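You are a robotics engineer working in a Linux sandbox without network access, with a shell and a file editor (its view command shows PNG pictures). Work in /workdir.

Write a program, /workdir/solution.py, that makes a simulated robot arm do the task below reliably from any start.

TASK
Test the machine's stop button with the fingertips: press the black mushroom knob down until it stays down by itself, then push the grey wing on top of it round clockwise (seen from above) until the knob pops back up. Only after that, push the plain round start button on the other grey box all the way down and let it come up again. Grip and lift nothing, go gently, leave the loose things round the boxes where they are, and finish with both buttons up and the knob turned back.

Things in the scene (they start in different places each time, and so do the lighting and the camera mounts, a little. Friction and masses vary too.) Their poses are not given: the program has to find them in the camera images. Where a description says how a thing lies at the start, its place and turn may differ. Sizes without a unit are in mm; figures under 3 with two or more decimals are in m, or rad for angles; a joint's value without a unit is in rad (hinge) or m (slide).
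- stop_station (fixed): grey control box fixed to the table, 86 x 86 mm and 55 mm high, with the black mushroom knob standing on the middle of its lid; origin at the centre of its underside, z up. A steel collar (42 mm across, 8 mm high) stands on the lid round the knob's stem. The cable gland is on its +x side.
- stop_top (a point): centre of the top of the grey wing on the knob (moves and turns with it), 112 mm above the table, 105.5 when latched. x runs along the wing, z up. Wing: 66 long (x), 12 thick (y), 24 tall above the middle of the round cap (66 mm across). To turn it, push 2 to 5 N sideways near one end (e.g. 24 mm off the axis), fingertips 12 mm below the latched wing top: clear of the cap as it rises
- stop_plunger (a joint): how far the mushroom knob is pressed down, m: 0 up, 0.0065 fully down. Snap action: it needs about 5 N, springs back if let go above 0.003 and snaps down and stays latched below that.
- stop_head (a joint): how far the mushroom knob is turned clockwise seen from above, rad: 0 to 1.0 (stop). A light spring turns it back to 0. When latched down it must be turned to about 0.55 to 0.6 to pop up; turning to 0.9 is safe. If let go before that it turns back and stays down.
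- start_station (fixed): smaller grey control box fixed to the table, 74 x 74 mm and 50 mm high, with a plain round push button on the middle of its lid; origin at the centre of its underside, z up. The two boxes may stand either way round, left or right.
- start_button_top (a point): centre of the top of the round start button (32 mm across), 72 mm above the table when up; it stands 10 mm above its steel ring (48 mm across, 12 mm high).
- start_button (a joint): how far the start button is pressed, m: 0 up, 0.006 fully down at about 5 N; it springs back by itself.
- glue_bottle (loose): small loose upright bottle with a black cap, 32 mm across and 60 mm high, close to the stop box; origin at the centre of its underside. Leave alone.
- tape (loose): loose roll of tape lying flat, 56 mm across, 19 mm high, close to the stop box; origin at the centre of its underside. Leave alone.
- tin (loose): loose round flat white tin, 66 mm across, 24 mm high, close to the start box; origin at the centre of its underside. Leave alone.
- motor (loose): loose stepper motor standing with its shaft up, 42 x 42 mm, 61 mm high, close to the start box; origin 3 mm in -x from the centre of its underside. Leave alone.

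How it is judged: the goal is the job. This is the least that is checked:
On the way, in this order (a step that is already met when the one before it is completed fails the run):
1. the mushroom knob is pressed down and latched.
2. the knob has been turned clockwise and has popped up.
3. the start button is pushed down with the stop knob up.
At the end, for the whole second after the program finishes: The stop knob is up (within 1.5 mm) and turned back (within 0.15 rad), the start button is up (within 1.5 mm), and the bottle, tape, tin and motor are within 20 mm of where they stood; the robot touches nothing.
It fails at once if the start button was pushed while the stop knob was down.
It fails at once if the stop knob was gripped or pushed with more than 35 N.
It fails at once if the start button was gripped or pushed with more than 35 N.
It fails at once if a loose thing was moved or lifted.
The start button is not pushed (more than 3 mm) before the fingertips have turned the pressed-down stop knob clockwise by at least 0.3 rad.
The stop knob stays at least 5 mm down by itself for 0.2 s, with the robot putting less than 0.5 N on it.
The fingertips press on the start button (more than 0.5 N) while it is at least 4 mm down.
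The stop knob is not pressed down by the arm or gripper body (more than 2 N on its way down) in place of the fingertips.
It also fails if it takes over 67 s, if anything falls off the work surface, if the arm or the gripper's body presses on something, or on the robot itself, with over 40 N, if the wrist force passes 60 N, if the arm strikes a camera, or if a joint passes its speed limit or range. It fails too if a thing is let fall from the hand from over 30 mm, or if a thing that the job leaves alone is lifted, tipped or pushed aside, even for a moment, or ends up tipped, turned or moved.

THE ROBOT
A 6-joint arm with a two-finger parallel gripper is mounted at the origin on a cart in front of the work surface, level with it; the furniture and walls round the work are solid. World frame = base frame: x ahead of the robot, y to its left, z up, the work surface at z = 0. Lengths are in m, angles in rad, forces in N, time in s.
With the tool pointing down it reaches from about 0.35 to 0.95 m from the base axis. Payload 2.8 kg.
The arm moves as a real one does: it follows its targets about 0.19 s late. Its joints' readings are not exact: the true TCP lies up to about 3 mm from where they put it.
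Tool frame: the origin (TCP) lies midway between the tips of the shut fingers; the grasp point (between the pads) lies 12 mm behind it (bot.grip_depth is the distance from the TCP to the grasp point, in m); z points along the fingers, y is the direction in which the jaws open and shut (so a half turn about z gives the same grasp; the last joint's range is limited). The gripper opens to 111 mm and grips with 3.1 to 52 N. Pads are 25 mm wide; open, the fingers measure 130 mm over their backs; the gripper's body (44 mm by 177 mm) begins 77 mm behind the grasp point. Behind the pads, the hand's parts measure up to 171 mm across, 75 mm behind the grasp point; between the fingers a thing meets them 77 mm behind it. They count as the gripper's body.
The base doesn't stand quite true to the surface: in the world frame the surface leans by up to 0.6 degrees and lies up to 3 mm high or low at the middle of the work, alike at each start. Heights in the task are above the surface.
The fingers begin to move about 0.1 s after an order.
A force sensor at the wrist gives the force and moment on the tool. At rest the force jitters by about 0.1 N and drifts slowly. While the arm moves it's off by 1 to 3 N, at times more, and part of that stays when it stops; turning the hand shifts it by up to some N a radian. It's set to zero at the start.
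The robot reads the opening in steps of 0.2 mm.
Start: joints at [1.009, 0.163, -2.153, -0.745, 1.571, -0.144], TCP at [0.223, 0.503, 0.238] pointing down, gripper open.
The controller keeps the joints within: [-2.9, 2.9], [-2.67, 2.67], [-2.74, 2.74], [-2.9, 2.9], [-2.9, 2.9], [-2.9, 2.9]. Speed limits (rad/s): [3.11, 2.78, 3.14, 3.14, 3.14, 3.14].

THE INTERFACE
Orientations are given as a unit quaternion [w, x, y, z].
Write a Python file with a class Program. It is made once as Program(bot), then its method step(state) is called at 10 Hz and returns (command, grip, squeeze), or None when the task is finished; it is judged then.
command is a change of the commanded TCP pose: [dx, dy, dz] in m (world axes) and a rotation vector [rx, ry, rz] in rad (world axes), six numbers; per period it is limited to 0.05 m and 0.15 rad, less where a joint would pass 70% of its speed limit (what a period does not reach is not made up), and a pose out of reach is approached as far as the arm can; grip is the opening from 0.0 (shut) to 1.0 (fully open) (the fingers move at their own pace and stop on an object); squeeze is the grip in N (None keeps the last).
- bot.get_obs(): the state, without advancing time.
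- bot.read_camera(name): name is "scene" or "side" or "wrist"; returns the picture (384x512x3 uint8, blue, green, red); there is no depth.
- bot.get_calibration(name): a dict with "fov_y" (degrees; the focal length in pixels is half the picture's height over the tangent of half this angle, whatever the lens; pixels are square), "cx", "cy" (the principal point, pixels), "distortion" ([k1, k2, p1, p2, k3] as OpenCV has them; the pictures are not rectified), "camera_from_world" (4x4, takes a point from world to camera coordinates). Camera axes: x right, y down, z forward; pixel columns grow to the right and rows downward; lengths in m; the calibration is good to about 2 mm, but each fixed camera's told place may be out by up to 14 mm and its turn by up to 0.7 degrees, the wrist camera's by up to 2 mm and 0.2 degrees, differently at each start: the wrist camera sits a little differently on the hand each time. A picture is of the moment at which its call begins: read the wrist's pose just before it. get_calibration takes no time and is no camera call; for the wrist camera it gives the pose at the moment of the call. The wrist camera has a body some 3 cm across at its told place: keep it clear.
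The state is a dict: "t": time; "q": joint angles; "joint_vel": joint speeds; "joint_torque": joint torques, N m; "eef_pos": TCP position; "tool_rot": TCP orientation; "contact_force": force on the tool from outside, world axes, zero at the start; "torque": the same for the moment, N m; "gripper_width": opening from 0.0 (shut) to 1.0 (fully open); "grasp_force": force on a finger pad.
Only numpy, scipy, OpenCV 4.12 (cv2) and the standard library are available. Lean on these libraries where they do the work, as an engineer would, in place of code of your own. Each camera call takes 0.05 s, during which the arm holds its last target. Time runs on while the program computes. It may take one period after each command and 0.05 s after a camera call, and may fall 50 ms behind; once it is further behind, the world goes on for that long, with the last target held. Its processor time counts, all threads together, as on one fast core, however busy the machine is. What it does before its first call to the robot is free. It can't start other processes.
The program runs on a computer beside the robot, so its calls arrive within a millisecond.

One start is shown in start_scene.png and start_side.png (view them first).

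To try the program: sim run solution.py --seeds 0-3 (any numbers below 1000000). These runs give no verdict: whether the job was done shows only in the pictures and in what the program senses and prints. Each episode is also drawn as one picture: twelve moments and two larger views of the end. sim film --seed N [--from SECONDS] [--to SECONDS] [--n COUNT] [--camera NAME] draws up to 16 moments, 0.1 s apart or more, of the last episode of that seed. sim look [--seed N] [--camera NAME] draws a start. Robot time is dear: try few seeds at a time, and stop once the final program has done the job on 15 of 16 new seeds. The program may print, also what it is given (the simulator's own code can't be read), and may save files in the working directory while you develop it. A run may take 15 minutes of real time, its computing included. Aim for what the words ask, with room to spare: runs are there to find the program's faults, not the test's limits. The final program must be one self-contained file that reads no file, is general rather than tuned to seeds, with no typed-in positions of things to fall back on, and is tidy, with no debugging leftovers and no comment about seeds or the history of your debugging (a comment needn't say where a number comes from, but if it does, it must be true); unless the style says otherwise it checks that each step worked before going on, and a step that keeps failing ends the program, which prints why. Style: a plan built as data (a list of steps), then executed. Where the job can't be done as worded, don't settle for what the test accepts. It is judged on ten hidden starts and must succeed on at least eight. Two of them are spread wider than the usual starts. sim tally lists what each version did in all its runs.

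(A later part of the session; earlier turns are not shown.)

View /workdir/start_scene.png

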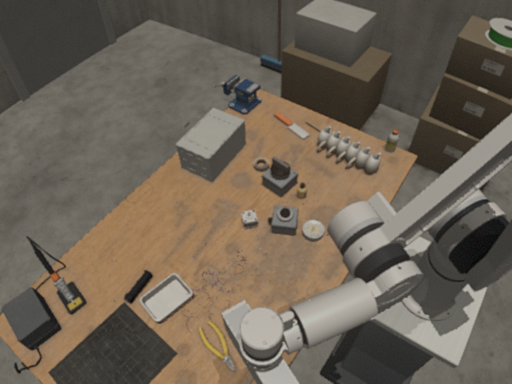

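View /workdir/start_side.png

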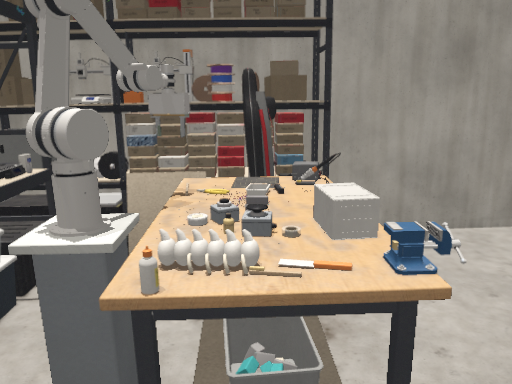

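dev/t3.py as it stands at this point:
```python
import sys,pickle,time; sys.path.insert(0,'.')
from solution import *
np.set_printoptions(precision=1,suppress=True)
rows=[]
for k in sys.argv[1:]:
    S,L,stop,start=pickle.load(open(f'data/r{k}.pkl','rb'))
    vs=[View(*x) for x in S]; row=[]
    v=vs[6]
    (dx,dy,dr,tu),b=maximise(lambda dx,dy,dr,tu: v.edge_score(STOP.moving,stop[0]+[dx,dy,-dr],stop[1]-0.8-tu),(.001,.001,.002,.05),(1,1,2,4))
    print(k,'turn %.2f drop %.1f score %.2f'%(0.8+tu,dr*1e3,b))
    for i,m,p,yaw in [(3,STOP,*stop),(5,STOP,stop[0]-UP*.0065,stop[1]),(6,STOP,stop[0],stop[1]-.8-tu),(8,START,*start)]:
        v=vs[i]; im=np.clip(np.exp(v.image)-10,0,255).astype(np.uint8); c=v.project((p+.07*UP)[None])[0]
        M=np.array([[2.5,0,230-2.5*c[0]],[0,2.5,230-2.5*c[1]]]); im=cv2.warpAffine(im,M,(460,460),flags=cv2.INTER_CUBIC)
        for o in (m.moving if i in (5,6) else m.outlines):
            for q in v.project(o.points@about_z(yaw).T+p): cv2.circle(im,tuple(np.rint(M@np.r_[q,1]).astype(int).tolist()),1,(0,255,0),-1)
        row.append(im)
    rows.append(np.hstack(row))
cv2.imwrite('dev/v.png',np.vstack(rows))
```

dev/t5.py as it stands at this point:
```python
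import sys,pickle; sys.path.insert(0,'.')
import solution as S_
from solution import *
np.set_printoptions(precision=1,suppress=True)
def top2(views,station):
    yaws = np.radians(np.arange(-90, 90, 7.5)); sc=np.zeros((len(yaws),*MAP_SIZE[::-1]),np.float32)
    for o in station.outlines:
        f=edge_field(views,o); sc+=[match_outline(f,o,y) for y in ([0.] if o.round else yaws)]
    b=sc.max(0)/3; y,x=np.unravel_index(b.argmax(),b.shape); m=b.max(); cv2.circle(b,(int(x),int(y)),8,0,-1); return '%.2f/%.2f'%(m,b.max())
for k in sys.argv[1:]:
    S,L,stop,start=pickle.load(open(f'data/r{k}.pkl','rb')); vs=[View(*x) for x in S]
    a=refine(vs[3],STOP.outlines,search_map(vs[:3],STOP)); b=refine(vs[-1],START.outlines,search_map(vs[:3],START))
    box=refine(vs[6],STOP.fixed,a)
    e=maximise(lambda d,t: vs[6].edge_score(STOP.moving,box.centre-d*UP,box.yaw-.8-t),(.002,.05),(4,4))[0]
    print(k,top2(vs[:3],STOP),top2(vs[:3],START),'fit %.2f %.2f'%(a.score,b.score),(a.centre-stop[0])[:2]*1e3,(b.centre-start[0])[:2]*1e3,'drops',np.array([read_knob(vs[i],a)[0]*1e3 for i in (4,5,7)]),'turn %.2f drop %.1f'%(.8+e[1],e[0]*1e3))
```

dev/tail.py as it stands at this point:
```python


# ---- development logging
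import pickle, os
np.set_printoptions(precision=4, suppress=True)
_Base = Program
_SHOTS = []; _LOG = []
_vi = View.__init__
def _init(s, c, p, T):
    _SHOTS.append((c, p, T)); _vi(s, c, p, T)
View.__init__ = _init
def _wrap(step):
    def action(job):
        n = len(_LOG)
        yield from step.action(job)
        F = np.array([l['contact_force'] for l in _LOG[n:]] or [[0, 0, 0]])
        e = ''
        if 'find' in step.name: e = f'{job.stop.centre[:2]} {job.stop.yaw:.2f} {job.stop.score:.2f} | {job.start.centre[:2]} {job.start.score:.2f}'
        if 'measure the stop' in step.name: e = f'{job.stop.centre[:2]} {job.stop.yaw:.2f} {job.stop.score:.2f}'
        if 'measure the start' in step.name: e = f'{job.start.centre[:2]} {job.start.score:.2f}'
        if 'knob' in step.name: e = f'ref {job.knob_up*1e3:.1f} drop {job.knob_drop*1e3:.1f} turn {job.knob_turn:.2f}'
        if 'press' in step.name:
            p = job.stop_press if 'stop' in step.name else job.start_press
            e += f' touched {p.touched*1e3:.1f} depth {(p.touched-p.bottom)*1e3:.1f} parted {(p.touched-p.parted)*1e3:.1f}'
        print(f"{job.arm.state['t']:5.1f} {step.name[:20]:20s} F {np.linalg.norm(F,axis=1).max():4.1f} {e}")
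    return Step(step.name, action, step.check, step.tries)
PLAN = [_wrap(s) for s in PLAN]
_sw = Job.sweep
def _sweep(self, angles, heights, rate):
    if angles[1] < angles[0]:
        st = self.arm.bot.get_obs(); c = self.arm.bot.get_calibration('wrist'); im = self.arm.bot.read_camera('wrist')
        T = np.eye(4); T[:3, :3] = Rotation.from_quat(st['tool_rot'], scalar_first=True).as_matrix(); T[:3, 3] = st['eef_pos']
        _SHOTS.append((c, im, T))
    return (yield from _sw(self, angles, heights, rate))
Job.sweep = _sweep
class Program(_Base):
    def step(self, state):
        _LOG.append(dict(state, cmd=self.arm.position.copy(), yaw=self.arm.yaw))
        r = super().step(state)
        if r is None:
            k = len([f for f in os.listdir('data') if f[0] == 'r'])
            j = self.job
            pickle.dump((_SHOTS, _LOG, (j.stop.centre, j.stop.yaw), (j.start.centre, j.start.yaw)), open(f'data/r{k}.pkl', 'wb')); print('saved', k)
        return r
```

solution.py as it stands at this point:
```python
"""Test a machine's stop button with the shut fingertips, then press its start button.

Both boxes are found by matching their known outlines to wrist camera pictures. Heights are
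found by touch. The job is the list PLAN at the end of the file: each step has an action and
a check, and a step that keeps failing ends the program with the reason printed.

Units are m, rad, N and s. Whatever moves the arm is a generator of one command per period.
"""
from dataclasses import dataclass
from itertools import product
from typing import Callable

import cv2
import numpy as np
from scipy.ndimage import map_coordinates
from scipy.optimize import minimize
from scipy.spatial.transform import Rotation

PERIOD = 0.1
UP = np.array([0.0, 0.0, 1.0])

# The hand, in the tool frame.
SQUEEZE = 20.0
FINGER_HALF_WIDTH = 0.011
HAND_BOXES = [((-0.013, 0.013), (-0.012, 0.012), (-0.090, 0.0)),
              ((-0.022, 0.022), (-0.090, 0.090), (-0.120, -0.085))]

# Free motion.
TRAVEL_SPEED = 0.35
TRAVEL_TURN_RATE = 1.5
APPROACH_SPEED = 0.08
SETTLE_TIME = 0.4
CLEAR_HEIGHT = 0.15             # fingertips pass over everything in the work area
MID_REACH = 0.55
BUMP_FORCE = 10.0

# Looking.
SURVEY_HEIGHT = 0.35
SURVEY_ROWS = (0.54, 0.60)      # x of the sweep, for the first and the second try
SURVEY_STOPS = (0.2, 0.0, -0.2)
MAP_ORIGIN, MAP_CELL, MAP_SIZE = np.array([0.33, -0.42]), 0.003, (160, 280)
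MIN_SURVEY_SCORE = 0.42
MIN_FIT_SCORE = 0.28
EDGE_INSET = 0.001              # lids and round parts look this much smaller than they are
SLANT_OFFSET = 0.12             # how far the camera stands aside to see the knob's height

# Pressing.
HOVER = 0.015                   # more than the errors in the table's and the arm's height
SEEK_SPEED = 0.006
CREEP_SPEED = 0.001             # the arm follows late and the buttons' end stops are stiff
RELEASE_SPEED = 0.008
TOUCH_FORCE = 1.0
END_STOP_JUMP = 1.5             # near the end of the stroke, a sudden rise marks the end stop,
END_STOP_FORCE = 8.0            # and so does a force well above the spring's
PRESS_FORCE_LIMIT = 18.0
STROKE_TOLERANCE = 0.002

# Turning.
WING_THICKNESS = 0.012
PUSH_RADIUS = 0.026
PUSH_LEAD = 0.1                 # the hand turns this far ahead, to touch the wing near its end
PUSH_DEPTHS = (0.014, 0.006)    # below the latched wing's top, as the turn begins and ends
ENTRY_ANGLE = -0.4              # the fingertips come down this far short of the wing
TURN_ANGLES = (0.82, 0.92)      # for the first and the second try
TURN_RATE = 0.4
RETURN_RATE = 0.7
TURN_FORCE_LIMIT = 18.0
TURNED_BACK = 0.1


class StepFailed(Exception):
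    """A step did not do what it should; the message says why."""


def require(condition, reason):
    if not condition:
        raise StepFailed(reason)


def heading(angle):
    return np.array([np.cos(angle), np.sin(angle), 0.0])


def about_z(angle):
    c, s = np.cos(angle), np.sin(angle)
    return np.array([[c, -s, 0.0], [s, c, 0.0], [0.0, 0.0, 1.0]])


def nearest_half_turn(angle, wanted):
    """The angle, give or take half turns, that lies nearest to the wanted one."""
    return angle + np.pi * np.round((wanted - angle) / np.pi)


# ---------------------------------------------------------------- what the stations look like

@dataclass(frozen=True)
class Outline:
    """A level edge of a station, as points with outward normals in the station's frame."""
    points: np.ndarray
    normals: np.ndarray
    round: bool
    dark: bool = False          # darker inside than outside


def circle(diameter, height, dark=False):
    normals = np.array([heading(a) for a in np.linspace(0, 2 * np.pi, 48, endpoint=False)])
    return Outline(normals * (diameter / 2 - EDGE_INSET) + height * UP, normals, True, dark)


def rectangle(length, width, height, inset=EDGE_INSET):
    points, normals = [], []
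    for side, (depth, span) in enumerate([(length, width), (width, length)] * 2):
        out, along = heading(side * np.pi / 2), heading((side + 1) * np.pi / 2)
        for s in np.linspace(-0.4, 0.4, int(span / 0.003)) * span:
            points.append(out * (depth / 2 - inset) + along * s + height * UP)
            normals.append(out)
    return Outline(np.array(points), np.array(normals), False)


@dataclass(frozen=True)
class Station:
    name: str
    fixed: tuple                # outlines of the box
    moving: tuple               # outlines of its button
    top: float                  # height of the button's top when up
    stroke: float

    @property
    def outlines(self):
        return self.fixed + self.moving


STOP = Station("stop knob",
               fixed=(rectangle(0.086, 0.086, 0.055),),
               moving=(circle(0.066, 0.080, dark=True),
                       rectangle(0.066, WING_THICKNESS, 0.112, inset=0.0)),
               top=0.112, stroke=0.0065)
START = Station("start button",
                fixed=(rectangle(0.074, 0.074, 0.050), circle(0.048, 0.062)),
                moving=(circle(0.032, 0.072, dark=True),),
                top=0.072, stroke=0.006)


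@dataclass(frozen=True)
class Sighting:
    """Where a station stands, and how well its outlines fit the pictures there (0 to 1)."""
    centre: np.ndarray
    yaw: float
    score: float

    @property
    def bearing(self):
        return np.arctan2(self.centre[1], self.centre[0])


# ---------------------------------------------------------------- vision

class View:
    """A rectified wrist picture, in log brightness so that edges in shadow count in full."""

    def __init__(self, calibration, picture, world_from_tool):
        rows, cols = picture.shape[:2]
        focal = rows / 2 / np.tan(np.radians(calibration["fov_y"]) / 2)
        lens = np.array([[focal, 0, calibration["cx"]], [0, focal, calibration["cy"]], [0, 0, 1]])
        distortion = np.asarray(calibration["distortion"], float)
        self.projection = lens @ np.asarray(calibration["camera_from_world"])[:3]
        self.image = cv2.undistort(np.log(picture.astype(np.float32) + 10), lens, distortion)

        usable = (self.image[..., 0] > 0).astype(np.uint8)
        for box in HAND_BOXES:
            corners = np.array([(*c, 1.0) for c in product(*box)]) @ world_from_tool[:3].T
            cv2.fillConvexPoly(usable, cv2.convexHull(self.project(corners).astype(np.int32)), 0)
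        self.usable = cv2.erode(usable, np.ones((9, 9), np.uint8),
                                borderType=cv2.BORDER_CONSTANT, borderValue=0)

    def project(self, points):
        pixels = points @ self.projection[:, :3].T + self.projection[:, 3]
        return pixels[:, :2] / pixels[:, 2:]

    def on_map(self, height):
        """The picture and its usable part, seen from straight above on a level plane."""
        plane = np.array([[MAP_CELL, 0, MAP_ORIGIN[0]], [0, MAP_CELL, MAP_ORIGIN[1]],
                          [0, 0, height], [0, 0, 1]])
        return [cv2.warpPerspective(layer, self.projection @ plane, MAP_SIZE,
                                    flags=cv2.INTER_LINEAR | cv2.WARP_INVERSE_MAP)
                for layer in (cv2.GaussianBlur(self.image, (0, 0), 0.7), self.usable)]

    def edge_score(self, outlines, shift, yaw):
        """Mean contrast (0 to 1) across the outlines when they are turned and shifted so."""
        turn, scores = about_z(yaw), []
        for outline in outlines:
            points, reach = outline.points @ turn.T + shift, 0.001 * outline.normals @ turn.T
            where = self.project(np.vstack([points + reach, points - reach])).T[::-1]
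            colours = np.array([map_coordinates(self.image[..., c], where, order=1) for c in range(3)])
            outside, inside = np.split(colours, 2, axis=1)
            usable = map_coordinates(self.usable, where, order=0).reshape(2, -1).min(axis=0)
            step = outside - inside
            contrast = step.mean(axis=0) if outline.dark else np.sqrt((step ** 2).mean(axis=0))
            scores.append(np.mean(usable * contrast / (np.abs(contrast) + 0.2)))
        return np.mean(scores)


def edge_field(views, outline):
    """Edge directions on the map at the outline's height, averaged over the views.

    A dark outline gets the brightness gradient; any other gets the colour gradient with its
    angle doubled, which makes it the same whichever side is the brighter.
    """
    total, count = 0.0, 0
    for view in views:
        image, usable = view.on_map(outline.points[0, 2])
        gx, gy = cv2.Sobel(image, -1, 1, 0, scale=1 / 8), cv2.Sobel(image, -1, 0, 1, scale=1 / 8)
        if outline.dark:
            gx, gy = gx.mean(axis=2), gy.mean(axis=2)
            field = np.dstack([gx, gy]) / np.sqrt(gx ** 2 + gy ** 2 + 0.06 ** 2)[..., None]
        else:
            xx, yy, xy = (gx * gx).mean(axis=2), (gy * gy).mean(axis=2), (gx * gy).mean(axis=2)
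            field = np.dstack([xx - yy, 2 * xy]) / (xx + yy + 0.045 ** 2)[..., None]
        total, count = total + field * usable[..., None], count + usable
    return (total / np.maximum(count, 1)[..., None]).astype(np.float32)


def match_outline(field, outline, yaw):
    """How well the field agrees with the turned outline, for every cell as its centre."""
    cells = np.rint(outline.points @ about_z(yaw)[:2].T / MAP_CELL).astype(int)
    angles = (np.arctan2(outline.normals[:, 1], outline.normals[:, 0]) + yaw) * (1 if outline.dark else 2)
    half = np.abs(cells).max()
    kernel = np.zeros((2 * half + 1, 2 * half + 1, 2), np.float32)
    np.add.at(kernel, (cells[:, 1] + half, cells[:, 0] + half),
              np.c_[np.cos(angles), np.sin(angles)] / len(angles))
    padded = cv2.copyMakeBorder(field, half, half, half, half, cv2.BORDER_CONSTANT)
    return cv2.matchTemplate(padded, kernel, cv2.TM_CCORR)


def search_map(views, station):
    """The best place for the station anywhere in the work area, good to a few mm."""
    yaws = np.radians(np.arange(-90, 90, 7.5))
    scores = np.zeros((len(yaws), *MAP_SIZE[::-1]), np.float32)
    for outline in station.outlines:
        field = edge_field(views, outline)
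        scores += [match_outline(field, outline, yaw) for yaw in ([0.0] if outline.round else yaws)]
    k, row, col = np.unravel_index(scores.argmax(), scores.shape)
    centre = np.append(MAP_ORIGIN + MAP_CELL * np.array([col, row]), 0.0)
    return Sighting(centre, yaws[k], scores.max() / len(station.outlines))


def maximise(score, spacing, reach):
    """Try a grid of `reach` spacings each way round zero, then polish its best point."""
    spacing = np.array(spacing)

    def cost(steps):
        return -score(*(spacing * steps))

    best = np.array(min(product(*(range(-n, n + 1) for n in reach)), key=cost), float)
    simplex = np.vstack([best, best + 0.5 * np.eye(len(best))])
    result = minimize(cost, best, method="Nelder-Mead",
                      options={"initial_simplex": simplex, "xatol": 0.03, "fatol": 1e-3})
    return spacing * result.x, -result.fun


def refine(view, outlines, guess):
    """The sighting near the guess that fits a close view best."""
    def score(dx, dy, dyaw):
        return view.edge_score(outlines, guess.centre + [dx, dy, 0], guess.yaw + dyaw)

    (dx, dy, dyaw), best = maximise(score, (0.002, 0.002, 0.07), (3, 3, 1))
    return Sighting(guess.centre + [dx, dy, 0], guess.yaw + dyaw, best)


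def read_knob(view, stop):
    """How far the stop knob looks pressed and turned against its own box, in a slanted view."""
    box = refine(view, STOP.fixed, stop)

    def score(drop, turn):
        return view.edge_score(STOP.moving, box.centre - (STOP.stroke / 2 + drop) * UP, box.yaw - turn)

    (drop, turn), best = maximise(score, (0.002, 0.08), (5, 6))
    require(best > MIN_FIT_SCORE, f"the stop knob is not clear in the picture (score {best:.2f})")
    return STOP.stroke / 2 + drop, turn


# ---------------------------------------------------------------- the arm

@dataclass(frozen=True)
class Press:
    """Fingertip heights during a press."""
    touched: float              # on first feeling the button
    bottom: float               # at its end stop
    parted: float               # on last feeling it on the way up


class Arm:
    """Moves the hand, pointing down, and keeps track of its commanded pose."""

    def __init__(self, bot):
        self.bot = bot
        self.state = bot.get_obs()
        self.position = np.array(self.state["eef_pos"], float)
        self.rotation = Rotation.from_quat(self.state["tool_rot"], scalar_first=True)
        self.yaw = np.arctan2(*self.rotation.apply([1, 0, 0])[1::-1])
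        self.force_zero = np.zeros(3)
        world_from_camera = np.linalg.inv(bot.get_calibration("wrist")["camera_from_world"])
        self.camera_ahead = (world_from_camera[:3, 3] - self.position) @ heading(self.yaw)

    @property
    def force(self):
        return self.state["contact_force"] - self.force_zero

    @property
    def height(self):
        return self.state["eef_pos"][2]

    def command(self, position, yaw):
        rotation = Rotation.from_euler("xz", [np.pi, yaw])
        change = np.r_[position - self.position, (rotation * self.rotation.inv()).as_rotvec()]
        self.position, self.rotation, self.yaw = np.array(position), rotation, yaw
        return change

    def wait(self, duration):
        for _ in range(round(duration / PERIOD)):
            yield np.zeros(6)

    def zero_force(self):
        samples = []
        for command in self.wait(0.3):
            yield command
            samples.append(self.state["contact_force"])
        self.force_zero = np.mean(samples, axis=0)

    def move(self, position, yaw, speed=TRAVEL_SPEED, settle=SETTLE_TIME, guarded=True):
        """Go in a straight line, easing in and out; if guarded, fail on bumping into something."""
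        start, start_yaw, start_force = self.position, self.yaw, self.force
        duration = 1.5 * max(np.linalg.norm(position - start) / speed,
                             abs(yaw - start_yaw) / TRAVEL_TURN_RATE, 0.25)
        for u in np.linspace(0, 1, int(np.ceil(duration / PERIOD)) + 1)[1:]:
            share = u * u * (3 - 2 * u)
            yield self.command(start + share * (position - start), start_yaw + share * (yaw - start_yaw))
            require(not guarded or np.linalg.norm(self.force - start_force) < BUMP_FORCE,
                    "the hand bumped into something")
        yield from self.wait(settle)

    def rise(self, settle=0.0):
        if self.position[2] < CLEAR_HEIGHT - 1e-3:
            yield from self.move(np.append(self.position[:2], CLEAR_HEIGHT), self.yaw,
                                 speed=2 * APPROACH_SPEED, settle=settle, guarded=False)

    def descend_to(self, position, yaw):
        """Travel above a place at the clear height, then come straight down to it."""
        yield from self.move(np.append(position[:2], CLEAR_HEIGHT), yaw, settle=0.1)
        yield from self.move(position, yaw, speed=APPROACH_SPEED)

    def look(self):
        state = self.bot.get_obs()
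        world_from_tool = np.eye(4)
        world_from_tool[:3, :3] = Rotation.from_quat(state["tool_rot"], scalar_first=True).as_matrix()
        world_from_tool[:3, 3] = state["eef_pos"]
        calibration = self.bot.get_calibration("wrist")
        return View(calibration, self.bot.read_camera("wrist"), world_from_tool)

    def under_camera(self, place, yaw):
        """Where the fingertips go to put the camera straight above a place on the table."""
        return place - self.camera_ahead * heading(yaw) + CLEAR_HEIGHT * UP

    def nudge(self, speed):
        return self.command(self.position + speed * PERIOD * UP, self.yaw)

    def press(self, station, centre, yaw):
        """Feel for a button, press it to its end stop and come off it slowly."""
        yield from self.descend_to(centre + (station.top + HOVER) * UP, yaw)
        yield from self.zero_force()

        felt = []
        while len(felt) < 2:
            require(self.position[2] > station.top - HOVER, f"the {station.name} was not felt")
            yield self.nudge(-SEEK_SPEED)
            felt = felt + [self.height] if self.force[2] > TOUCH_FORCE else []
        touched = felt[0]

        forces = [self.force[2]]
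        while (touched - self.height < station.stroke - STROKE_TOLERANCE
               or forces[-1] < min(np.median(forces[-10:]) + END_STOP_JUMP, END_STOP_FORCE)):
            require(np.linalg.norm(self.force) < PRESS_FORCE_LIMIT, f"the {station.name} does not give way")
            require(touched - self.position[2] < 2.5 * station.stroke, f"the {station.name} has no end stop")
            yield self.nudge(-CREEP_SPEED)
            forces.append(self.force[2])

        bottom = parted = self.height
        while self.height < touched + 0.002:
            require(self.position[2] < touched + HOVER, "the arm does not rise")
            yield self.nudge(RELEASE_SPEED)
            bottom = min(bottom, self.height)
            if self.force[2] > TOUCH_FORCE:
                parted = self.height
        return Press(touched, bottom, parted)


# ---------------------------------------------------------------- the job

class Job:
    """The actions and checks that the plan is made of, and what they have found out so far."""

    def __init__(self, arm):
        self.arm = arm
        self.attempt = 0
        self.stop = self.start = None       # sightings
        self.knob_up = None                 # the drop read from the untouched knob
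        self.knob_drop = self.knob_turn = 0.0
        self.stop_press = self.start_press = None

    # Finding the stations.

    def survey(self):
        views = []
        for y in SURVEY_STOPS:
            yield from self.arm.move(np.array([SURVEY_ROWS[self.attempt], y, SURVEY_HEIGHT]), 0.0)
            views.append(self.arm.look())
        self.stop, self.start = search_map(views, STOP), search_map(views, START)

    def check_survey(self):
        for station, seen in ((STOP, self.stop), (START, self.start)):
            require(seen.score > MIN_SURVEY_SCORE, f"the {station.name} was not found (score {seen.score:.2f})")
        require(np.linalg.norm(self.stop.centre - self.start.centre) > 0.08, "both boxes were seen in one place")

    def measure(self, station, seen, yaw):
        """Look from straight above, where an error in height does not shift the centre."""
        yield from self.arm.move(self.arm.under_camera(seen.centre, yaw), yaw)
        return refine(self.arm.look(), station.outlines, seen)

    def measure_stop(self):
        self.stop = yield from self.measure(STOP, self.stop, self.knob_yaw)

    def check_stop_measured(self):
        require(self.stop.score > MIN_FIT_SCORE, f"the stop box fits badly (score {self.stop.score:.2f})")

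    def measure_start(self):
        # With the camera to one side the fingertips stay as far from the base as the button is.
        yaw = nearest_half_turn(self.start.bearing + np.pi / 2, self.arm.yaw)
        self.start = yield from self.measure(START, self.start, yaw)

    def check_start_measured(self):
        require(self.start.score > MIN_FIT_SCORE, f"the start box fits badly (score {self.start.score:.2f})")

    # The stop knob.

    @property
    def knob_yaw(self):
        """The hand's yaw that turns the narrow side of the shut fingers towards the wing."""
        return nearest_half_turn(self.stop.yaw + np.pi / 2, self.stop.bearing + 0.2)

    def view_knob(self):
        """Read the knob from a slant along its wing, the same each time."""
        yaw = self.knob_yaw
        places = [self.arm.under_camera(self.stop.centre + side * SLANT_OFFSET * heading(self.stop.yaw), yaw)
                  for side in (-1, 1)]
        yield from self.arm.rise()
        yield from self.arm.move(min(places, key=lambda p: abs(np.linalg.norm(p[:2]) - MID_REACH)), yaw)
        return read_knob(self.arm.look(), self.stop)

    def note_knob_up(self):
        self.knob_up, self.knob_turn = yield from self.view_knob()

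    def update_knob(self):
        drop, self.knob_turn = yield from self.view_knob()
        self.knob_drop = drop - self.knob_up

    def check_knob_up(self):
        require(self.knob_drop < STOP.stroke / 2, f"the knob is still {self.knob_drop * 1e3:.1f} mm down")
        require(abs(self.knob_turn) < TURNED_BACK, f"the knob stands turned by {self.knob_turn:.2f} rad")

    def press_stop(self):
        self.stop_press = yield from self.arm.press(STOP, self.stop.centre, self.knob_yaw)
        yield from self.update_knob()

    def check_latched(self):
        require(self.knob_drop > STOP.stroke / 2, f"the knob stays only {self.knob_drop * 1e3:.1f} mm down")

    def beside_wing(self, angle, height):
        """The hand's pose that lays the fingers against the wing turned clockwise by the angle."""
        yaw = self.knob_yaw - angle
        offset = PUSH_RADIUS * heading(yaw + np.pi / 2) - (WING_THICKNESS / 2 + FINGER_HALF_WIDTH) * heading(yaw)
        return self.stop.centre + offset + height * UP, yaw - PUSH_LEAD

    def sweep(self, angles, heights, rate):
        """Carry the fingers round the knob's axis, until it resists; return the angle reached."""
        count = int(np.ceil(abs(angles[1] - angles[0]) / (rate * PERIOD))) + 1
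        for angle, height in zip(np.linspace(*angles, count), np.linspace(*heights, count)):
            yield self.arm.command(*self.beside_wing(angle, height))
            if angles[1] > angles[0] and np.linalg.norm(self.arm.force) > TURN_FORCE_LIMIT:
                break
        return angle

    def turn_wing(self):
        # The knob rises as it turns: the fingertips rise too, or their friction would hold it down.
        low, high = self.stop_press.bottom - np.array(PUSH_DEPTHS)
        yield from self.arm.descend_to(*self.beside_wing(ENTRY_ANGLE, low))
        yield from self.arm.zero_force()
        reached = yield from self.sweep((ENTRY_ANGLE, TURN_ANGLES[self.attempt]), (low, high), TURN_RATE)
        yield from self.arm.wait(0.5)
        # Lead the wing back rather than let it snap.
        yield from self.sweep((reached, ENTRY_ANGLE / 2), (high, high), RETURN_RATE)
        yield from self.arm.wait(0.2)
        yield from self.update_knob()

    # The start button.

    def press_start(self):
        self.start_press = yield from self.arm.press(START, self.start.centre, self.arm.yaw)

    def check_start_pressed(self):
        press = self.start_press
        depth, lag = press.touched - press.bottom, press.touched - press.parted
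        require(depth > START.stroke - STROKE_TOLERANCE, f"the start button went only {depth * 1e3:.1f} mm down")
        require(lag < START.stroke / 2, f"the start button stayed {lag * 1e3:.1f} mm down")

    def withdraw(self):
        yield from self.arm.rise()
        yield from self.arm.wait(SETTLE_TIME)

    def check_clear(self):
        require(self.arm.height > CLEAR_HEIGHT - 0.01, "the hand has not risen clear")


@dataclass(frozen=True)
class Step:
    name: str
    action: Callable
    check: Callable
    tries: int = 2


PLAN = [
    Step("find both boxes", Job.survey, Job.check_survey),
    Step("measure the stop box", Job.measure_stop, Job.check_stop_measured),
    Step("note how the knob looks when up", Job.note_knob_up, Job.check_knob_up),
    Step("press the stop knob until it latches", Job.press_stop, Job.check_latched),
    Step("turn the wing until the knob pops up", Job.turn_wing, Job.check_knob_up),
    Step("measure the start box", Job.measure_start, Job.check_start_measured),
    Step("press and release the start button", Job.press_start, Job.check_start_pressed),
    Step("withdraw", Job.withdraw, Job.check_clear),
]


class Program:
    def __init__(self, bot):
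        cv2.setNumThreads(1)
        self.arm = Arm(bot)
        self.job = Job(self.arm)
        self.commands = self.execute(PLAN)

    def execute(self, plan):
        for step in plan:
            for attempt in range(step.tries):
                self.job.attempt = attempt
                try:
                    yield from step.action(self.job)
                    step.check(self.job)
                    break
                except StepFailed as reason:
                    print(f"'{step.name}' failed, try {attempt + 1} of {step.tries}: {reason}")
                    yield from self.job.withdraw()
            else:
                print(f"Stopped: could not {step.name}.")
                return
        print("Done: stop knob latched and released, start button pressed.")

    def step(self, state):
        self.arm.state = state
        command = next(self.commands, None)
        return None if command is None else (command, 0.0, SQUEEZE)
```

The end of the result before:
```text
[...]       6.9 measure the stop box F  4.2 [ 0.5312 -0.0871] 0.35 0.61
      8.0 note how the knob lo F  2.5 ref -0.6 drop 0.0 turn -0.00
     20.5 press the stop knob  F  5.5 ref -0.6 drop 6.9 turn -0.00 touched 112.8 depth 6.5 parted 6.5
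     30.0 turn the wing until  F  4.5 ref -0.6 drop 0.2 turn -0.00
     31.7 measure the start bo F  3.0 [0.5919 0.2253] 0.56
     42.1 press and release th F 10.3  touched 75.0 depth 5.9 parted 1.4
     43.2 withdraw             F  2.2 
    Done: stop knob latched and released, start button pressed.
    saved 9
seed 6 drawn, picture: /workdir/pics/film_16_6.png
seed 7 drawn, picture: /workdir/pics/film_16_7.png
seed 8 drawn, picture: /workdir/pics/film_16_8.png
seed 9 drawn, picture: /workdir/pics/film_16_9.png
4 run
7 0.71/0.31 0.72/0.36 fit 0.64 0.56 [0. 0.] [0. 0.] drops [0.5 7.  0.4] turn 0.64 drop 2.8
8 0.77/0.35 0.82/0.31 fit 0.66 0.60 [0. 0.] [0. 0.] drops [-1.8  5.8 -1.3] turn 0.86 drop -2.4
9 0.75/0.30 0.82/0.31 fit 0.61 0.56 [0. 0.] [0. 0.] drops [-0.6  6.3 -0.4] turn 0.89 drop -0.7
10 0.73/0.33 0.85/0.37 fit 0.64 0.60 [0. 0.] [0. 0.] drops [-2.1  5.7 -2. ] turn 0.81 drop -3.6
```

```bash
cd /workdir; python3 dev/t3.py 6 7 9; python3 - <<'E'
import pickle,numpy as np
np.set_printoptions(precision=1,suppress=True,linewidth=200)
for k,a,b in [(7,23.2,29.2)]:
  S,L,_,_=pickle.load(open(f'/workdir/data/r{k}.pkl','rb'))
  for l in L:
    if a<l['t']<b: print('%.1f'%l['t'],'yaw %.2f z %.2f'%(l['yaw'],l['eef_pos'][2]*1e3),(l['eef_pos']-l['cmd'])*1e3,l['contact_force'],'%.1f'%l['grasp_force'])
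E
```

View /workdir/dev/v.png

```text
6 turn 0.78 drop -0.4 score 0.55
7 turn 0.65 drop 3.5 score 0.58
9 turn 0.89 drop -0.5 score 0.48
23.3 yaw 1.04 z 92.11 [0.2 0.4 0.5] [0.3 0.1 0. ] 0.0
23.4 yaw 1.00 z 92.05 [ 0.3 -0.8  0.2] [0.1 0.  0. ] 0.0
23.5 yaw 0.96 z 91.97 [ 0.4 -1.6 -0.2] [-0.4  0.2 -0.5] 0.0
23.6 yaw 0.92 z 91.37 [-0.1 -1.3 -1. ] [-0.1  0.1  0.9] 0.0
23.7 yaw 0.88 z 90.94 [-0.5 -1.2 -1.7] [ 0.4 -1.3  0.9] 0.0
23.8 yaw 0.84 z 90.56 [-0.8 -1.1 -2.4] [0.2 0.3 0.2] 0.0
23.9 yaw 0.81 z 90.22 [-1.1 -1.  -3. ] [ 0.1 -0.1 -0.1] 0.0
24.0 yaw 0.77 z 89.90 [-1.3 -0.9 -3.5] [ 0.4 -0.1 -0.5] 0.0
24.1 yaw 0.73 z 89.69 [-1.5 -0.8 -4. ] [ 0.2 -1.3 -0.4] 0.0
24.2 yaw 0.69 z 89.46 [-1.8 -0.7 -4.5] [ 0.2 -1.4  0.9] 0.0
24.3 yaw 0.65 z 89.41 [-1.9 -0.7 -4.8] [0.7 0.4 0.7] 0.0
24.4 yaw 0.61 z 89.91 [-1.9 -0.7 -4.6] [-0.4 -0.8  0.3] 0.2
24.5 yaw 0.57 z 90.42 [-1.8 -0.8 -4.3] [-0.8 -1.6 -0. ] 0.2
24.6 yaw 0.53 z 90.82 [-1.8 -0.9 -4.2] [-1.1 -0.5 -0.5] 0.3
24.7 yaw 0.49 z 91.21 [-1.7 -0.9 -4. ] [-1.9 -1.2 -0.9] 0.6
24.8 yaw 0.45 z 91.54 [-1.8 -0.9 -4. ] [-2.3 -0.8 -1.7] 0.9
24.9 yaw 0.41 z 91.83 [-1.9 -0.9 -3.9] [-2.1 -0.7 -1.6] 0.9
25.0 yaw 0.37 z 92.21 [-1.9 -0.9 -3.8] [-1.7 -0.6 -1.6] 0.8
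25.1 yaw 0.33 z 92.55 [-2.1 -0.8 -3.7] [-2.1 -2.4 -2. ] 0.8
25.2 yaw 0.29 z 92.90 [-2.3 -0.7 -3.6] [-1.8 -1.5 -1.6] 0.7
25.3 yaw 0.25 z 93.17 [-2.5 -0.6 -3.6] [-1.8 -1.8 -0.6] 0.7
25.4 yaw 0.22 z 93.16 [-3.1 -0.3 -3.9] [-0.5 -2.   1.1] 0.7
25.5 yaw 0.18 z 93.08 [-3.8  0.  -4.2] [-0.5 -2.7  0.6] 0.8
25.6 yaw 0.14 z 92.87 [-4.6  0.5 -4.7] [-1.5 -1.9  0.7] 0.7
25.7 yaw 0.10 z 92.61 [-5.5  0.9 -5.2] [-1.5 -1.8  1.2] 0.7
25.8 yaw 0.06 z 92.54 [-6.   1.2 -5.5] [-2.6 -1.1  0.8] 0.8
25.9 yaw 0.02 z 92.81 [-6.   1.3 -5.5] [-2.8  0.5  0.9] 1.2
26.0 yaw -0.02 z 93.07 [-6.   1.5 -5.5] [-3.2  0.4  1.4] 1.4
26.1 yaw -0.06 z 93.31 [-6.1  1.6 -5.6] [-3.3  1.3  1.6] 1.6
26.2 yaw -0.10 z 93.58 [-6.1  1.7 -5.5] [-3.6  0.8  2.7] 1.8
26.3 yaw -0.14 z 93.84 [-6.2  1.9 -5.5] [-4.3  2.2  3. ] 2.1
26.4 yaw -0.18 z 94.09 [-6.2  2.  -5.5] [-3.9  3.6  4.8] 2.3
26.5 yaw -0.18 z 94.35 [-5.2  2.7 -5.3] [-3.8  3.9  4. ] 2.5
26.6 yaw -0.18 z 94.55 [-4.5  3.1 -5.1] [-3.3  3.9  3.7] 2.4
26.7 yaw -0.18 z 94.60 [-4.3  3.2 -5. ] [-3.2  3.4  4.9] 2.4
26.8 yaw -0.18 z 94.60 [-4.3  3.3 -5. ] [-3.5  4.   4.2] 2.5
26.9 yaw -0.18 z 94.60 [-4.2  3.3 -5. ] [-3.2  4.2  4.3] 2.5
27.0 yaw -0.18 z 94.59 [-4.2  3.3 -5. ] [-3.3  4.   4.5] 2.5
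27.1 yaw -0.11 z 94.63 [-2.4  4.4 -5. ] [-3.2  3.6  4.3] 2.5
27.2 yaw -0.04 z 94.65 [-0.7  5.5 -5. ] [-1.2 -0.3  1. ] 1.0
27.3 yaw 0.03 z 95.26 [ 1.2  6.7 -4.4] [-1.  -1.   0.6] 0.6
27.4 yaw 0.09 z 96.04 [ 3.   8.  -3.6] [-1.  -0.6 -1.2] 0.6
27.5 yaw 0.16 z 95.97 [ 3.2  8.7 -3.7] [-1.4 -0.2  0.2] 0.4
27.6 yaw 0.23 z 95.60 [ 2.6  9.  -4. ] [-0.4 -0.3  0.9] 0.4
27.7 yaw 0.30 z 95.29 [ 2.1  9.3 -4.3] [-1.2 -0.1  1. ] 0.4
27.8 yaw 0.37 z 95.31 [ 1.9  9.5 -4.3] [-0.8  0.3  1.4] 0.5
27.9 yaw 0.43 z 95.28 [ 1.7  9.7 -4.4] [-0.8 -0.8 -0.8] 0.5
28.0 yaw 0.50 z 95.25 [ 1.4  9.8 -4.4] [-0.7 -0.1  0.4] 0.5
28.1 yaw 0.57 z 95.27 [ 1.2  9.9 -4.4] [-1.8  0.5  0.3] 0.4
28.2 yaw 0.64 z 95.28 [ 1.   9.9 -4.4] [-1.4  1.4 -0.2] 0.4
28.3 yaw 0.71 z 95.34 [ 0.9 10.  -4.3] [-0.3  0.9  0.1] 0.3
28.4 yaw 0.77 z 95.34 [ 0.6 10.  -4.3] [-1.1  0.7 -0.1] 0.3
28.5 yaw 0.84 z 95.32 [ 0.1 10.2 -4.3] [-1.1  0.8 -0.2] 0.2
28.6 yaw 0.84 z 95.31 [-0.5  8.3 -4.3] [-1.   1.7 -1. ] 0.2
28.7 yaw 0.84 z 95.36 [-0.8  7.2 -4.3] [-0.5  0.1 -0.7] 0.2
28.8 yaw 0.84 z 95.90 [-1.1  5.8 -9. ] [-0.1  0.4 -0.9] 0.1
28.9 yaw 0.84 z 99.57 [ -1.1   4.  -17.8] [ 0.7 -0.1 -0.5] 0.0
29.0 yaw 0.84 z 106.58 [ -2.5   3.4 -25.7] [-0.3 -0.4 -0.8] 0.0
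29.1 yaw 0.84 z 119.83 [ -1.5   2.4 -24.9] [-0.3  1.   0.4] 0.0
```

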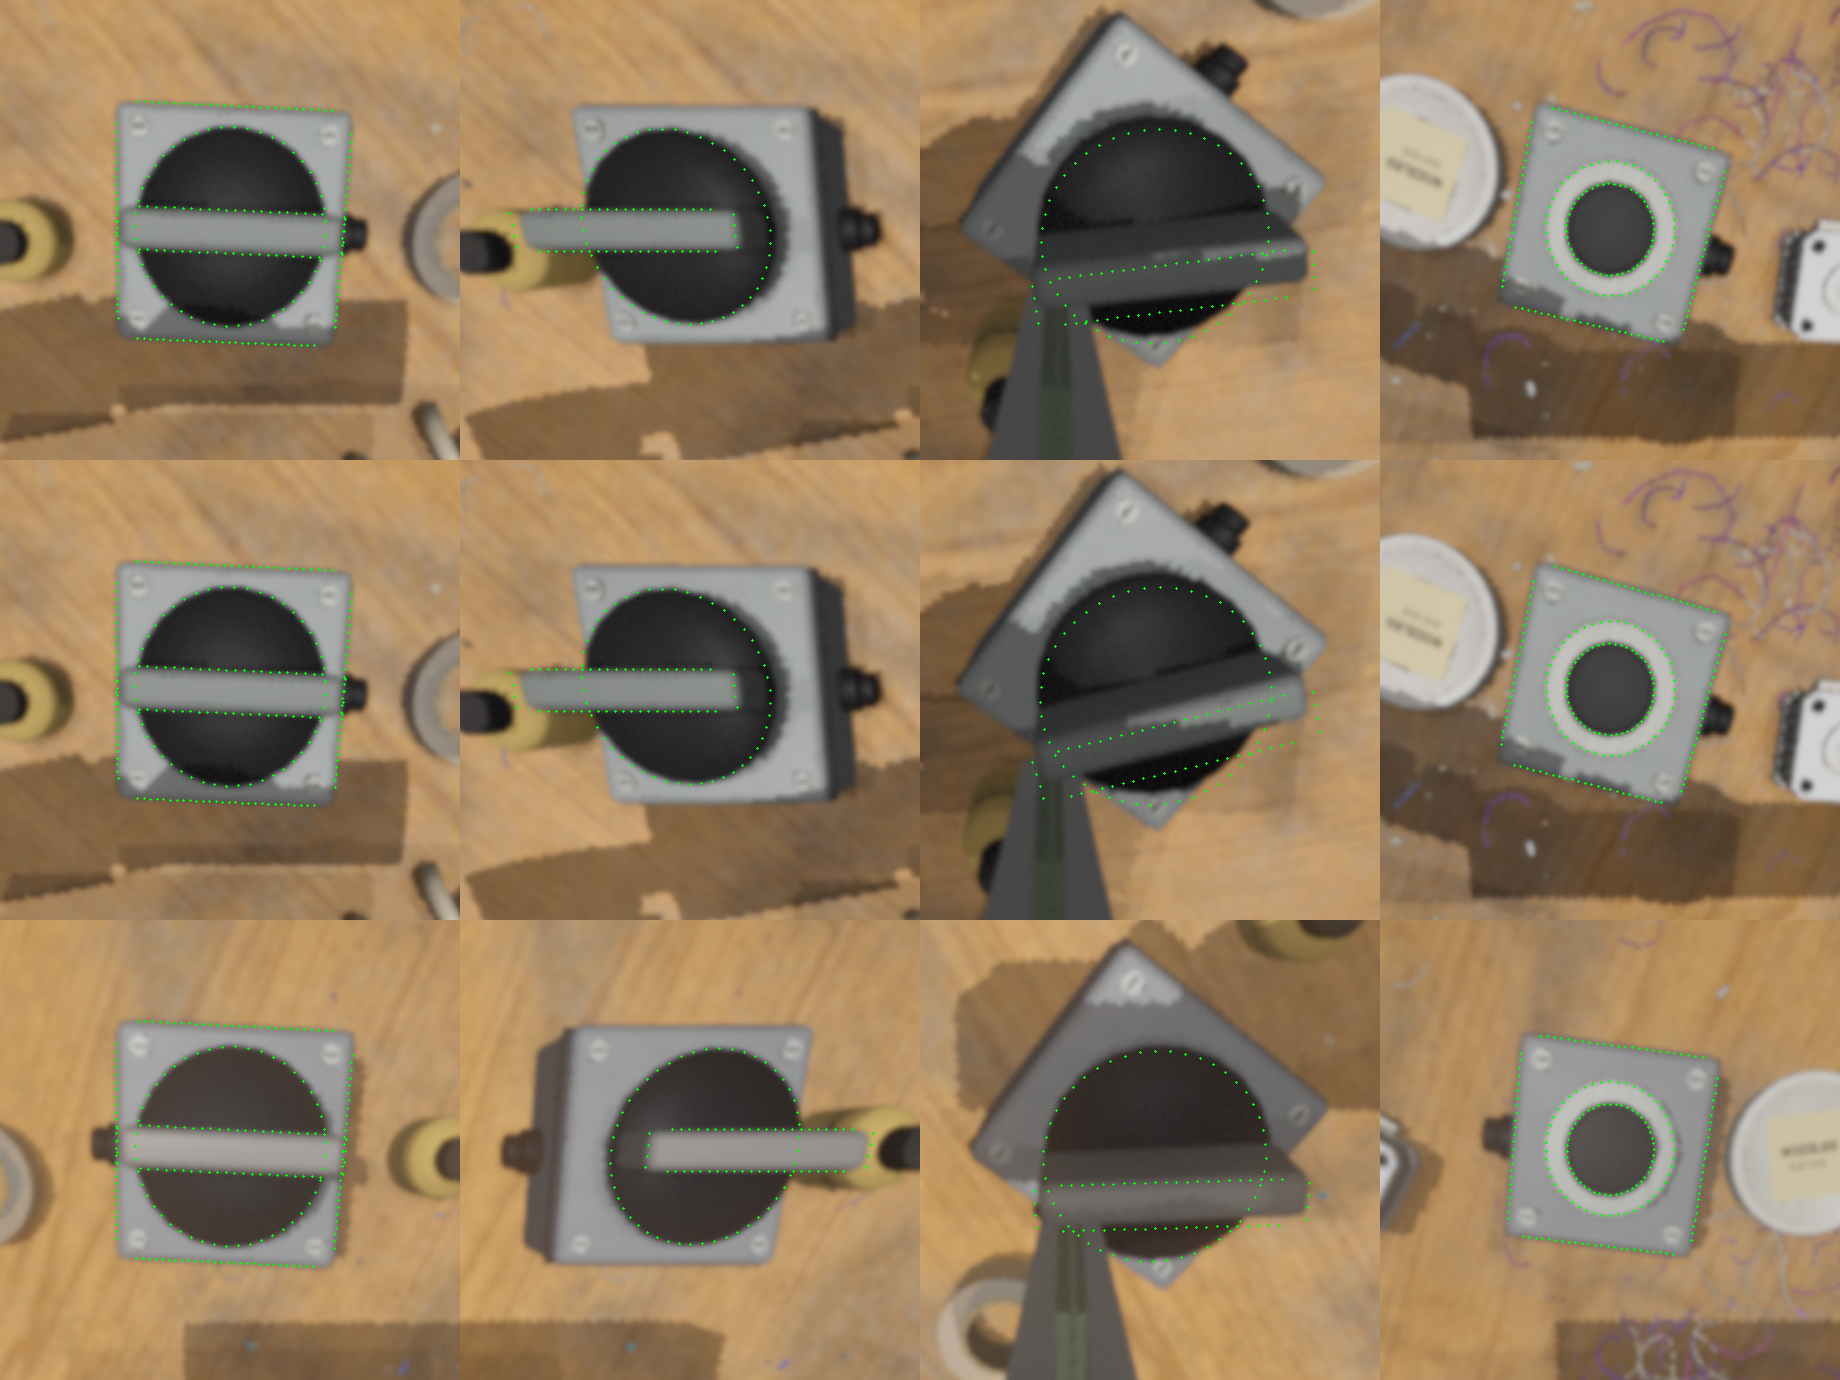

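```bash
cd /workdir; python3 - <<'E'
s=open('solution.py').read()
def rep(a,b):
    global s
    assert s.count(a)==1,a
    s=s.replace(a,b)
rep("PUSH_RADIUS = 0.026","PUSH_RADIUS = 0.024")
rep("STROKE_TOLERANCE = 0.002","STROKE_TOLERANCE = 0.0025")
rep("BUMP_FORCE = 10.0\n","""BUMP_FORCE = 10.0

# Following a slow path.
LAG_PERIODS = 2
TRIM_GAIN = 0.3
TRIM_LIMIT = 0.008
""")
rep("from dataclasses import dataclass\n","from collections import deque\nfrom dataclasses import dataclass\n")
rep('''# ---------------------------------------------------------------- the job
''','''class PathFollower:
    """Holds the fingertips on a slow path, which joint friction would let them leave by some mm."""

    def __init__(self, arm):
        self.arm = arm
        self.trim = np.zeros(3)
        self.recent = deque([arm.position] * LAG_PERIODS, maxlen=LAG_PERIODS)

    def command(self, position, yaw):
        error = self.recent[0] - self.arm.state["eef_pos"]
        self.trim = np.clip(self.trim + TRIM_GAIN * error, -TRIM_LIMIT, TRIM_LIMIT)
        self.recent.append(position)
        return self.arm.command(position + self.trim, yaw)


# ---------------------------------------------------------------- the job
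''')
a=s.index("    def sweep(self"); b=s.index("    # The start button.")
s=s[:a]+'''    def sweep(self, follower, angles, heights, rate, force_limit=np.inf):
        """Carry the fingers round the knob's axis and pause there; return the angle reached."""
        count = int(np.ceil(abs(angles[1] - angles[0]) / (rate * PERIOD))) + 1
        for share in np.r_[np.linspace(0, 1, count), np.ones(round(SETTLE_TIME / PERIOD))]:
            angle, height = np.interp(share, (0, 1), angles), np.interp(share, (0, 1), heights)
            yield follower.command(*self.beside_wing(angle, height))
            if np.linalg.norm(self.arm.force) > force_limit:
                break
        return angle

    def turn_wing(self):
        # The knob rises as it turns: the fingertips rise too, or their friction would hold it down.
        low, high = self.stop_press.bottom - np.array(PUSH_DEPTHS)
        yield from self.arm.descend_to(*self.beside_wing(ENTRY_ANGLE, low))
        yield from self.arm.zero_force()
        follower = PathFollower(self.arm)
        reached = yield from self.sweep(follower, (ENTRY_ANGLE, TURN_ANGLES[self.attempt]), (low, high),
                                        TURN_RATE, TURN_FORCE_LIMIT)
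        # Lead the wing back rather than let it snap.
        yield from self.sweep(follower, (reached, ENTRY_ANGLE / 2), (high, high), RETURN_RATE)
        yield from self.update_knob()

'''+s[b:]
open('solution.py','w').write(s)
t=open('dev/tail.py').read()
t=t.replace("def _sweep(self, angles, heights, rate):","def _sweep(self, fo, angles, heights, *a):").replace("_sw(self, angles, heights, rate)","_sw(self, fo, angles, heights, *a)")
t=t.replace("cmd=self.arm.position.copy()","cmd=self.arm.position.copy(), want=_W[0]")
t=t.replace("class Program(_Base):","""_W=[None]; _pc=PathFollower.command
def _pcmd(s,p,y):
    _W[0]=s.recent[-1]; return _pc(s,p,y)
PathFollower.command=_pcmd
class Program(_Base):""").replace("        r = super().step(state)","        _W[0]=None\n        r = super().step(state)")
open('dev/tail.py','w').write(t)
E
cat solution.py dev/tail.py > dev/logged.py; sim run dev/logged.py --seeds 7;  sim run dev/logged.py --seeds 10-11; python3 dev/t5.py 11 12 13
python3 - <<'E'
import pickle,numpy as np
np.set_printoptions(precision=1,suppress=True,linewidth=200)
for k in (11,12,13):
  S,L,_,_=pickle.load(open(f'/workdir/data/r{k}.pkl','rb'))
  L=[l for l in L if l['want'] is not None]
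  E=np.array([l['eef_pos']-l['want'] for l in L])*1e3; print(k,np.abs(E[:36]).max(0),E[35],np.abs(E[36:]).max(0))
  if k==11:
    for l in L: print('%.1f'%l['t'],'yaw %.2f z %.2f'%(l['yaw'],l['eef_pos'][2]*1e3),(l['eef_pos']-l['want'])*1e3,l['contact_force'])
E
```

```text
seed 7: ran (45.42 s, 0.17 s of it while the program computed)
  peaks (forces smoothed over 0.04 s; joint_speed as a share of its limit): {'wrist_N': 10.63, 'joint_speed': 0.4}
  printed:
      5.1 find both boxes      F  4.2 [ 0.525 -0.165] -0.79 0.71 | [0.48  0.234] 0.72
      6.7 measure the stop box F  3.4 [ 0.5227 -0.166 ] -0.83 0.64
      7.7 note how the knob lo F  2.7 ref 0.5 drop 0.0 turn -0.00
     20.5 press the stop knob  F  5.6 ref 0.5 drop 6.5 turn 0.00 touched 112.2 depth 6.6 parted 6.6
     30.5 turn the wing until  F  6.6 ref 0.5 drop -0.2 turn -0.00
     33.1 measure the start bo F  3.7 [0.4765 0.2321] 0.56
     43.0 press and release th F 10.8  touched 75.7 depth 5.8 parted -0.1
     44.1 withdraw             F  1.5 
    Done: stop knob latched and released, start button pressed.
    saved 11
seed 7 drawn, picture: /workdir/pics/film_17_7.png
1 run
seed 10: ran (45.52 s, 0.17 s of it while the program computed)
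  peaks (forces smoothed over 0.04 s; joint_speed as a share of its limit): {'wrist_N': 9.88, 'joint_speed': 0.3}
  printed:
      5.1 find both boxes      F  3.5 [0.573 0.138] -0.52 0.73 | [ 0.573 -0.108] 0.72
      7.2 measure the stop box F  4.1 [0.5681 0.1383] -0.49 0.66
      8.3 note how the knob lo F  2.4 ref -0.1 drop 0.0 turn -0.01
     20.8 press the stop knob  F  6.2 ref -0.1 drop 6.3 turn -0.00 touched 114.5 depth 6.6 parted 6.6
     30.7 turn the wing until  F  5.9 ref -0.1 drop 0.5 turn -0.01
     32.2 measure the start bo F  4.8 [ 0.5689 -0.1126] 0.57
     43.1 press and release th F 10.2  touched 72.3 depth 5.8 parted 0.2
     44.2 withdraw             F  1.5 
    Done: stop knob latched and released, start button pressed.
    saved 12
seed 11: ran (45.4 s, 0.15 s of it while the program computed)
  peaks (forces smoothed over 0.04 s; joint_speed as a share of its limit): {'wrist_N': 9.71, 'joint_speed': 0.5}
  printed:
      5.1 find both boxes      F  4.3 [0.606 0.132] -0.92 0.77 | [ 0.576 -0.021] 0.78
      7.2 measure the stop box F  3.6 [0.6049 0.1325] -0.92 0.65
      8.2 note how the knob lo F  2.8 ref -1.2 drop 0.0 turn 0.01
     20.9 press the stop knob  F  5.3 ref -1.2 drop 6.7 turn 0.01 touched 114.3 depth 6.6 parted 6.6
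     30.6 turn the wing until  F  4.7 ref -1.2 drop -0.4 turn 0.02
     32.4 measure the start bo F  3.6 [ 0.5742 -0.0225] 0.61
     43.0 press and release th F 10.0  touched 72.9 depth 5.6 parted -0.1
     44.1 withdraw             F  2.0 
    Done: stop knob latched and released, start button pressed.
    saved 13
seed 10 drawn, picture: /workdir/pics/film_19_10.png
seed 11 drawn, picture: /workdir/pics/film_19_11.png
2 run
11 0.71/0.31 0.72/0.36 fit 0.64 0.56 [0. 0.] [0. 0.] drops [0.5 7.  0.2] turn 0.94 drop -0.1
12 0.73/0.28 0.72/0.32 fit 0.66 0.57 [0. 0.] [0. 0.] drops [-0.1  6.2  0.5] turn 0.89 drop -1.5
13 0.77/0.42 0.78/0.41 fit 0.65 0.61 [0. 0.] [0. 0.] drops [-1.2  5.5 -1.6] turn 0.87 drop -0.7
11 [3.8 2.  4.3] [ 3.7 -0.9  4.3] [7.1 2.  6.3]
23.3 yaw 1.04 z 92.10 [0.2 0.4 0.5] [0.3 0.1 0. ]
23.4 yaw 1.00 z 91.90 [0.1 0.5 0.3] [0.1 0.1 0. ]
23.5 yaw 0.96 z 91.95 [ 0.2 -0.6  0.1] [-0.5  0.1 -0.4]
23.6 yaw 0.92 z 91.54 [-0.1 -0.5 -0.6] [-0.1  0.1  0.9]
23.7 yaw 0.88 z 91.16 [-0.4 -0.4 -1.2] [ 0.3 -1.3  0.9]
23.8 yaw 0.84 z 90.74 [-0.7 -0.1 -1.9] [0.2 0.4 0.2]
23.9 yaw 0.81 z 90.41 [-0.8  0.1 -2.5] [ 0.1 -0.1 -0.1]
24.0 yaw 0.77 z 90.20 [-0.8  0.2 -3. ] [ 0.4 -0.1 -0.5]
24.1 yaw 0.73 z 90.76 [-0.4  0.1 -2.7] [ 0.3 -1.3 -0.6]
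24.2 yaw 0.69 z 92.49 [ 0.4 -0.2 -1.2] [-0.3 -1.7  0.3]
24.3 yaw 0.65 z 94.07 [ 0.9 -0.5  0.1] [ 0.1 -0.1 -0.1]
24.4 yaw 0.61 z 95.02 [ 1.  -0.5  0.8] [-0.9 -1.  -0.2]
24.5 yaw 0.57 z 95.67 [ 1.  -0.5  1.2] [-0.8 -2.3 -0.3]
24.6 yaw 0.53 z 95.83 [ 0.6 -0.4  1.1] [-1.  -1.8 -0.4]
24.7 yaw 0.49 z 95.79 [ 0.2 -0.2  0.8] [-1.3 -2.7  0.5]
24.8 yaw 0.45 z 95.65 [-0.2 -0.1  0.4] [-1.3 -2.7  1.1]
24.9 yaw 0.41 z 95.55 [-0.5 -0.   0. ] [-1.9 -3.   2.3]
25.0 yaw 0.37 z 95.67 [-0.5  0.  -0.1] [-2.2 -2.6  3. ]
25.1 yaw 0.33 z 95.80 [-0.6  0.2 -0.2] [-2.4 -3.8  1.3]
25.2 yaw 0.29 z 96.01 [-0.7  0.3 -0.3] [-2.1 -2.5  1. ]
25.3 yaw 0.25 z 95.76 [-1.3  0.7 -0.8] [-2.  -2.4  1.3]
25.4 yaw 0.22 z 95.58 [-1.9  1.1 -1.2] [-0.8 -2.2  1.7]
25.5 yaw 0.18 z 95.28 [-2.8  1.5 -1.8] [-0.7 -2.7  0.9]
25.6 yaw 0.14 z 94.91 [-3.8  2.  -2.4] [-1.4 -2.2  0.9]
25.7 yaw 0.10 z 95.26 [-3.5  1.9 -2.3] [-3.2  0.1  2.8]
25.8 yaw 0.06 z 95.84 [-2.8  1.8 -2. ] [-4.1  1.9  1.6]
25.9 yaw 0.02 z 96.57 [-1.9  1.4 -1.5] [-2.4  1.8 -0.7]
26.0 yaw -0.02 z 97.51 [-0.9  0.8 -0.8] [-2.2  1.2 -0.4]
26.1 yaw -0.06 z 98.49 [ 0.1  0.2 -0.1] [-1.6  0.1 -1.9]
26.2 yaw -0.10 z 98.93 [ 0.3 -0.1  0.1] [-1.8 -0.4 -1.3]
26.3 yaw -0.14 z 99.33 [ 0.5 -0.2  0.2] [-2.2  0.1 -1.7]
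26.4 yaw -0.18 z 99.62 [ 0.5 -0.3  0.2] [-1.5  0.6 -0.5]
26.5 yaw -0.18 z 99.85 [ 0.4 -0.3  0.2] [-1.4 -0.1 -1.8]
26.6 yaw -0.18 z 100.33 [ 1.3 -0.1  0.7] [-1.2  0.4 -2.5]
26.7 yaw -0.18 z 102.40 [ 2.9 -0.6  2.8] [-1.8 -0.4 -1.2]
26.8 yaw -0.18 z 103.95 [ 3.7 -0.9  4.3] [-3.   1.  -3.1]
26.9 yaw -0.18 z 104.41 [ 3.9 -1.   4.8] [-2.9  1.  -3.4]
27.0 yaw -0.11 z 104.37 [ 3.8 -1.1  4.7] [-2.4  1.6 -2.9]
27.1 yaw -0.04 z 105.49 [ 6.4 -0.6  5.9] [-4.7  0.3 -4.6]
27.2 yaw 0.03 z 105.80 [7.1 0.7 6.2] [-1.4 -1.9 -2.1]
27.3 yaw 0.09 z 105.88 [7.  1.9 6.3] [-1.5 -2.  -0.3]
27.4 yaw 0.16 z 105.37 [5.9 2.  5.7] [-1.6  0.1  1.7]
27.5 yaw 0.23 z 103.55 [3.9 1.7 3.9] [-1.9  0.3  1. ]
27.6 yaw 0.30 z 101.53 [1.8 1.2 1.9] [-0.3 -0.1  0.8]
27.7 yaw 0.37 z 99.84 [0.4 0.7 0.2] [-0.9 -0.1  1.1]
27.8 yaw 0.43 z 98.78 [-0.4  0.3 -0.8] [-0.1 -0.3  1.3]
27.9 yaw 0.50 z 98.40 [-0.7 -0.  -1.2] [-0.  -1.5 -0.7]
28.0 yaw 0.57 z 98.31 [-0.8 -0.2 -1.3] [ 0.2 -0.7  0.6]
28.1 yaw 0.64 z 98.32 [-0.8 -0.3 -1.3] [-1.   0.1  0.6]
28.2 yaw 0.71 z 98.32 [-0.9 -0.2 -1.3] [-0.5  1.  -0.2]
28.3 yaw 0.77 z 98.34 [-1.1  0.1 -1.3] [0.5 0.7 0.2]
28.4 yaw 0.84 z 98.34 [-1.4  0.3 -1.3] [-0.4  0.6 -0.1]
28.5 yaw 0.84 z 98.31 [-1.9  0.8 -1.3] [-0.4  0.6 -0. ]
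28.6 yaw 0.84 z 97.63 [-2.8  0.2 -2. ] [-0.2  1.4 -0.6]
28.7 yaw 0.84 z 96.66 [-4.  -0.4 -3. ] [-0.4  0.3 -0.8]
28.8 yaw 0.84 z 96.53 [-4.  -1.9 -3.1] [ 0.1  0.3 -0.2]
12 [3.3 1.1 3.3] [3.3 1.1 3.3] [5.1 4.8 3.9]
13 [3.  5.  3.8] [1.8 4.1 0.9] [3.2 6.6 4.6]
```

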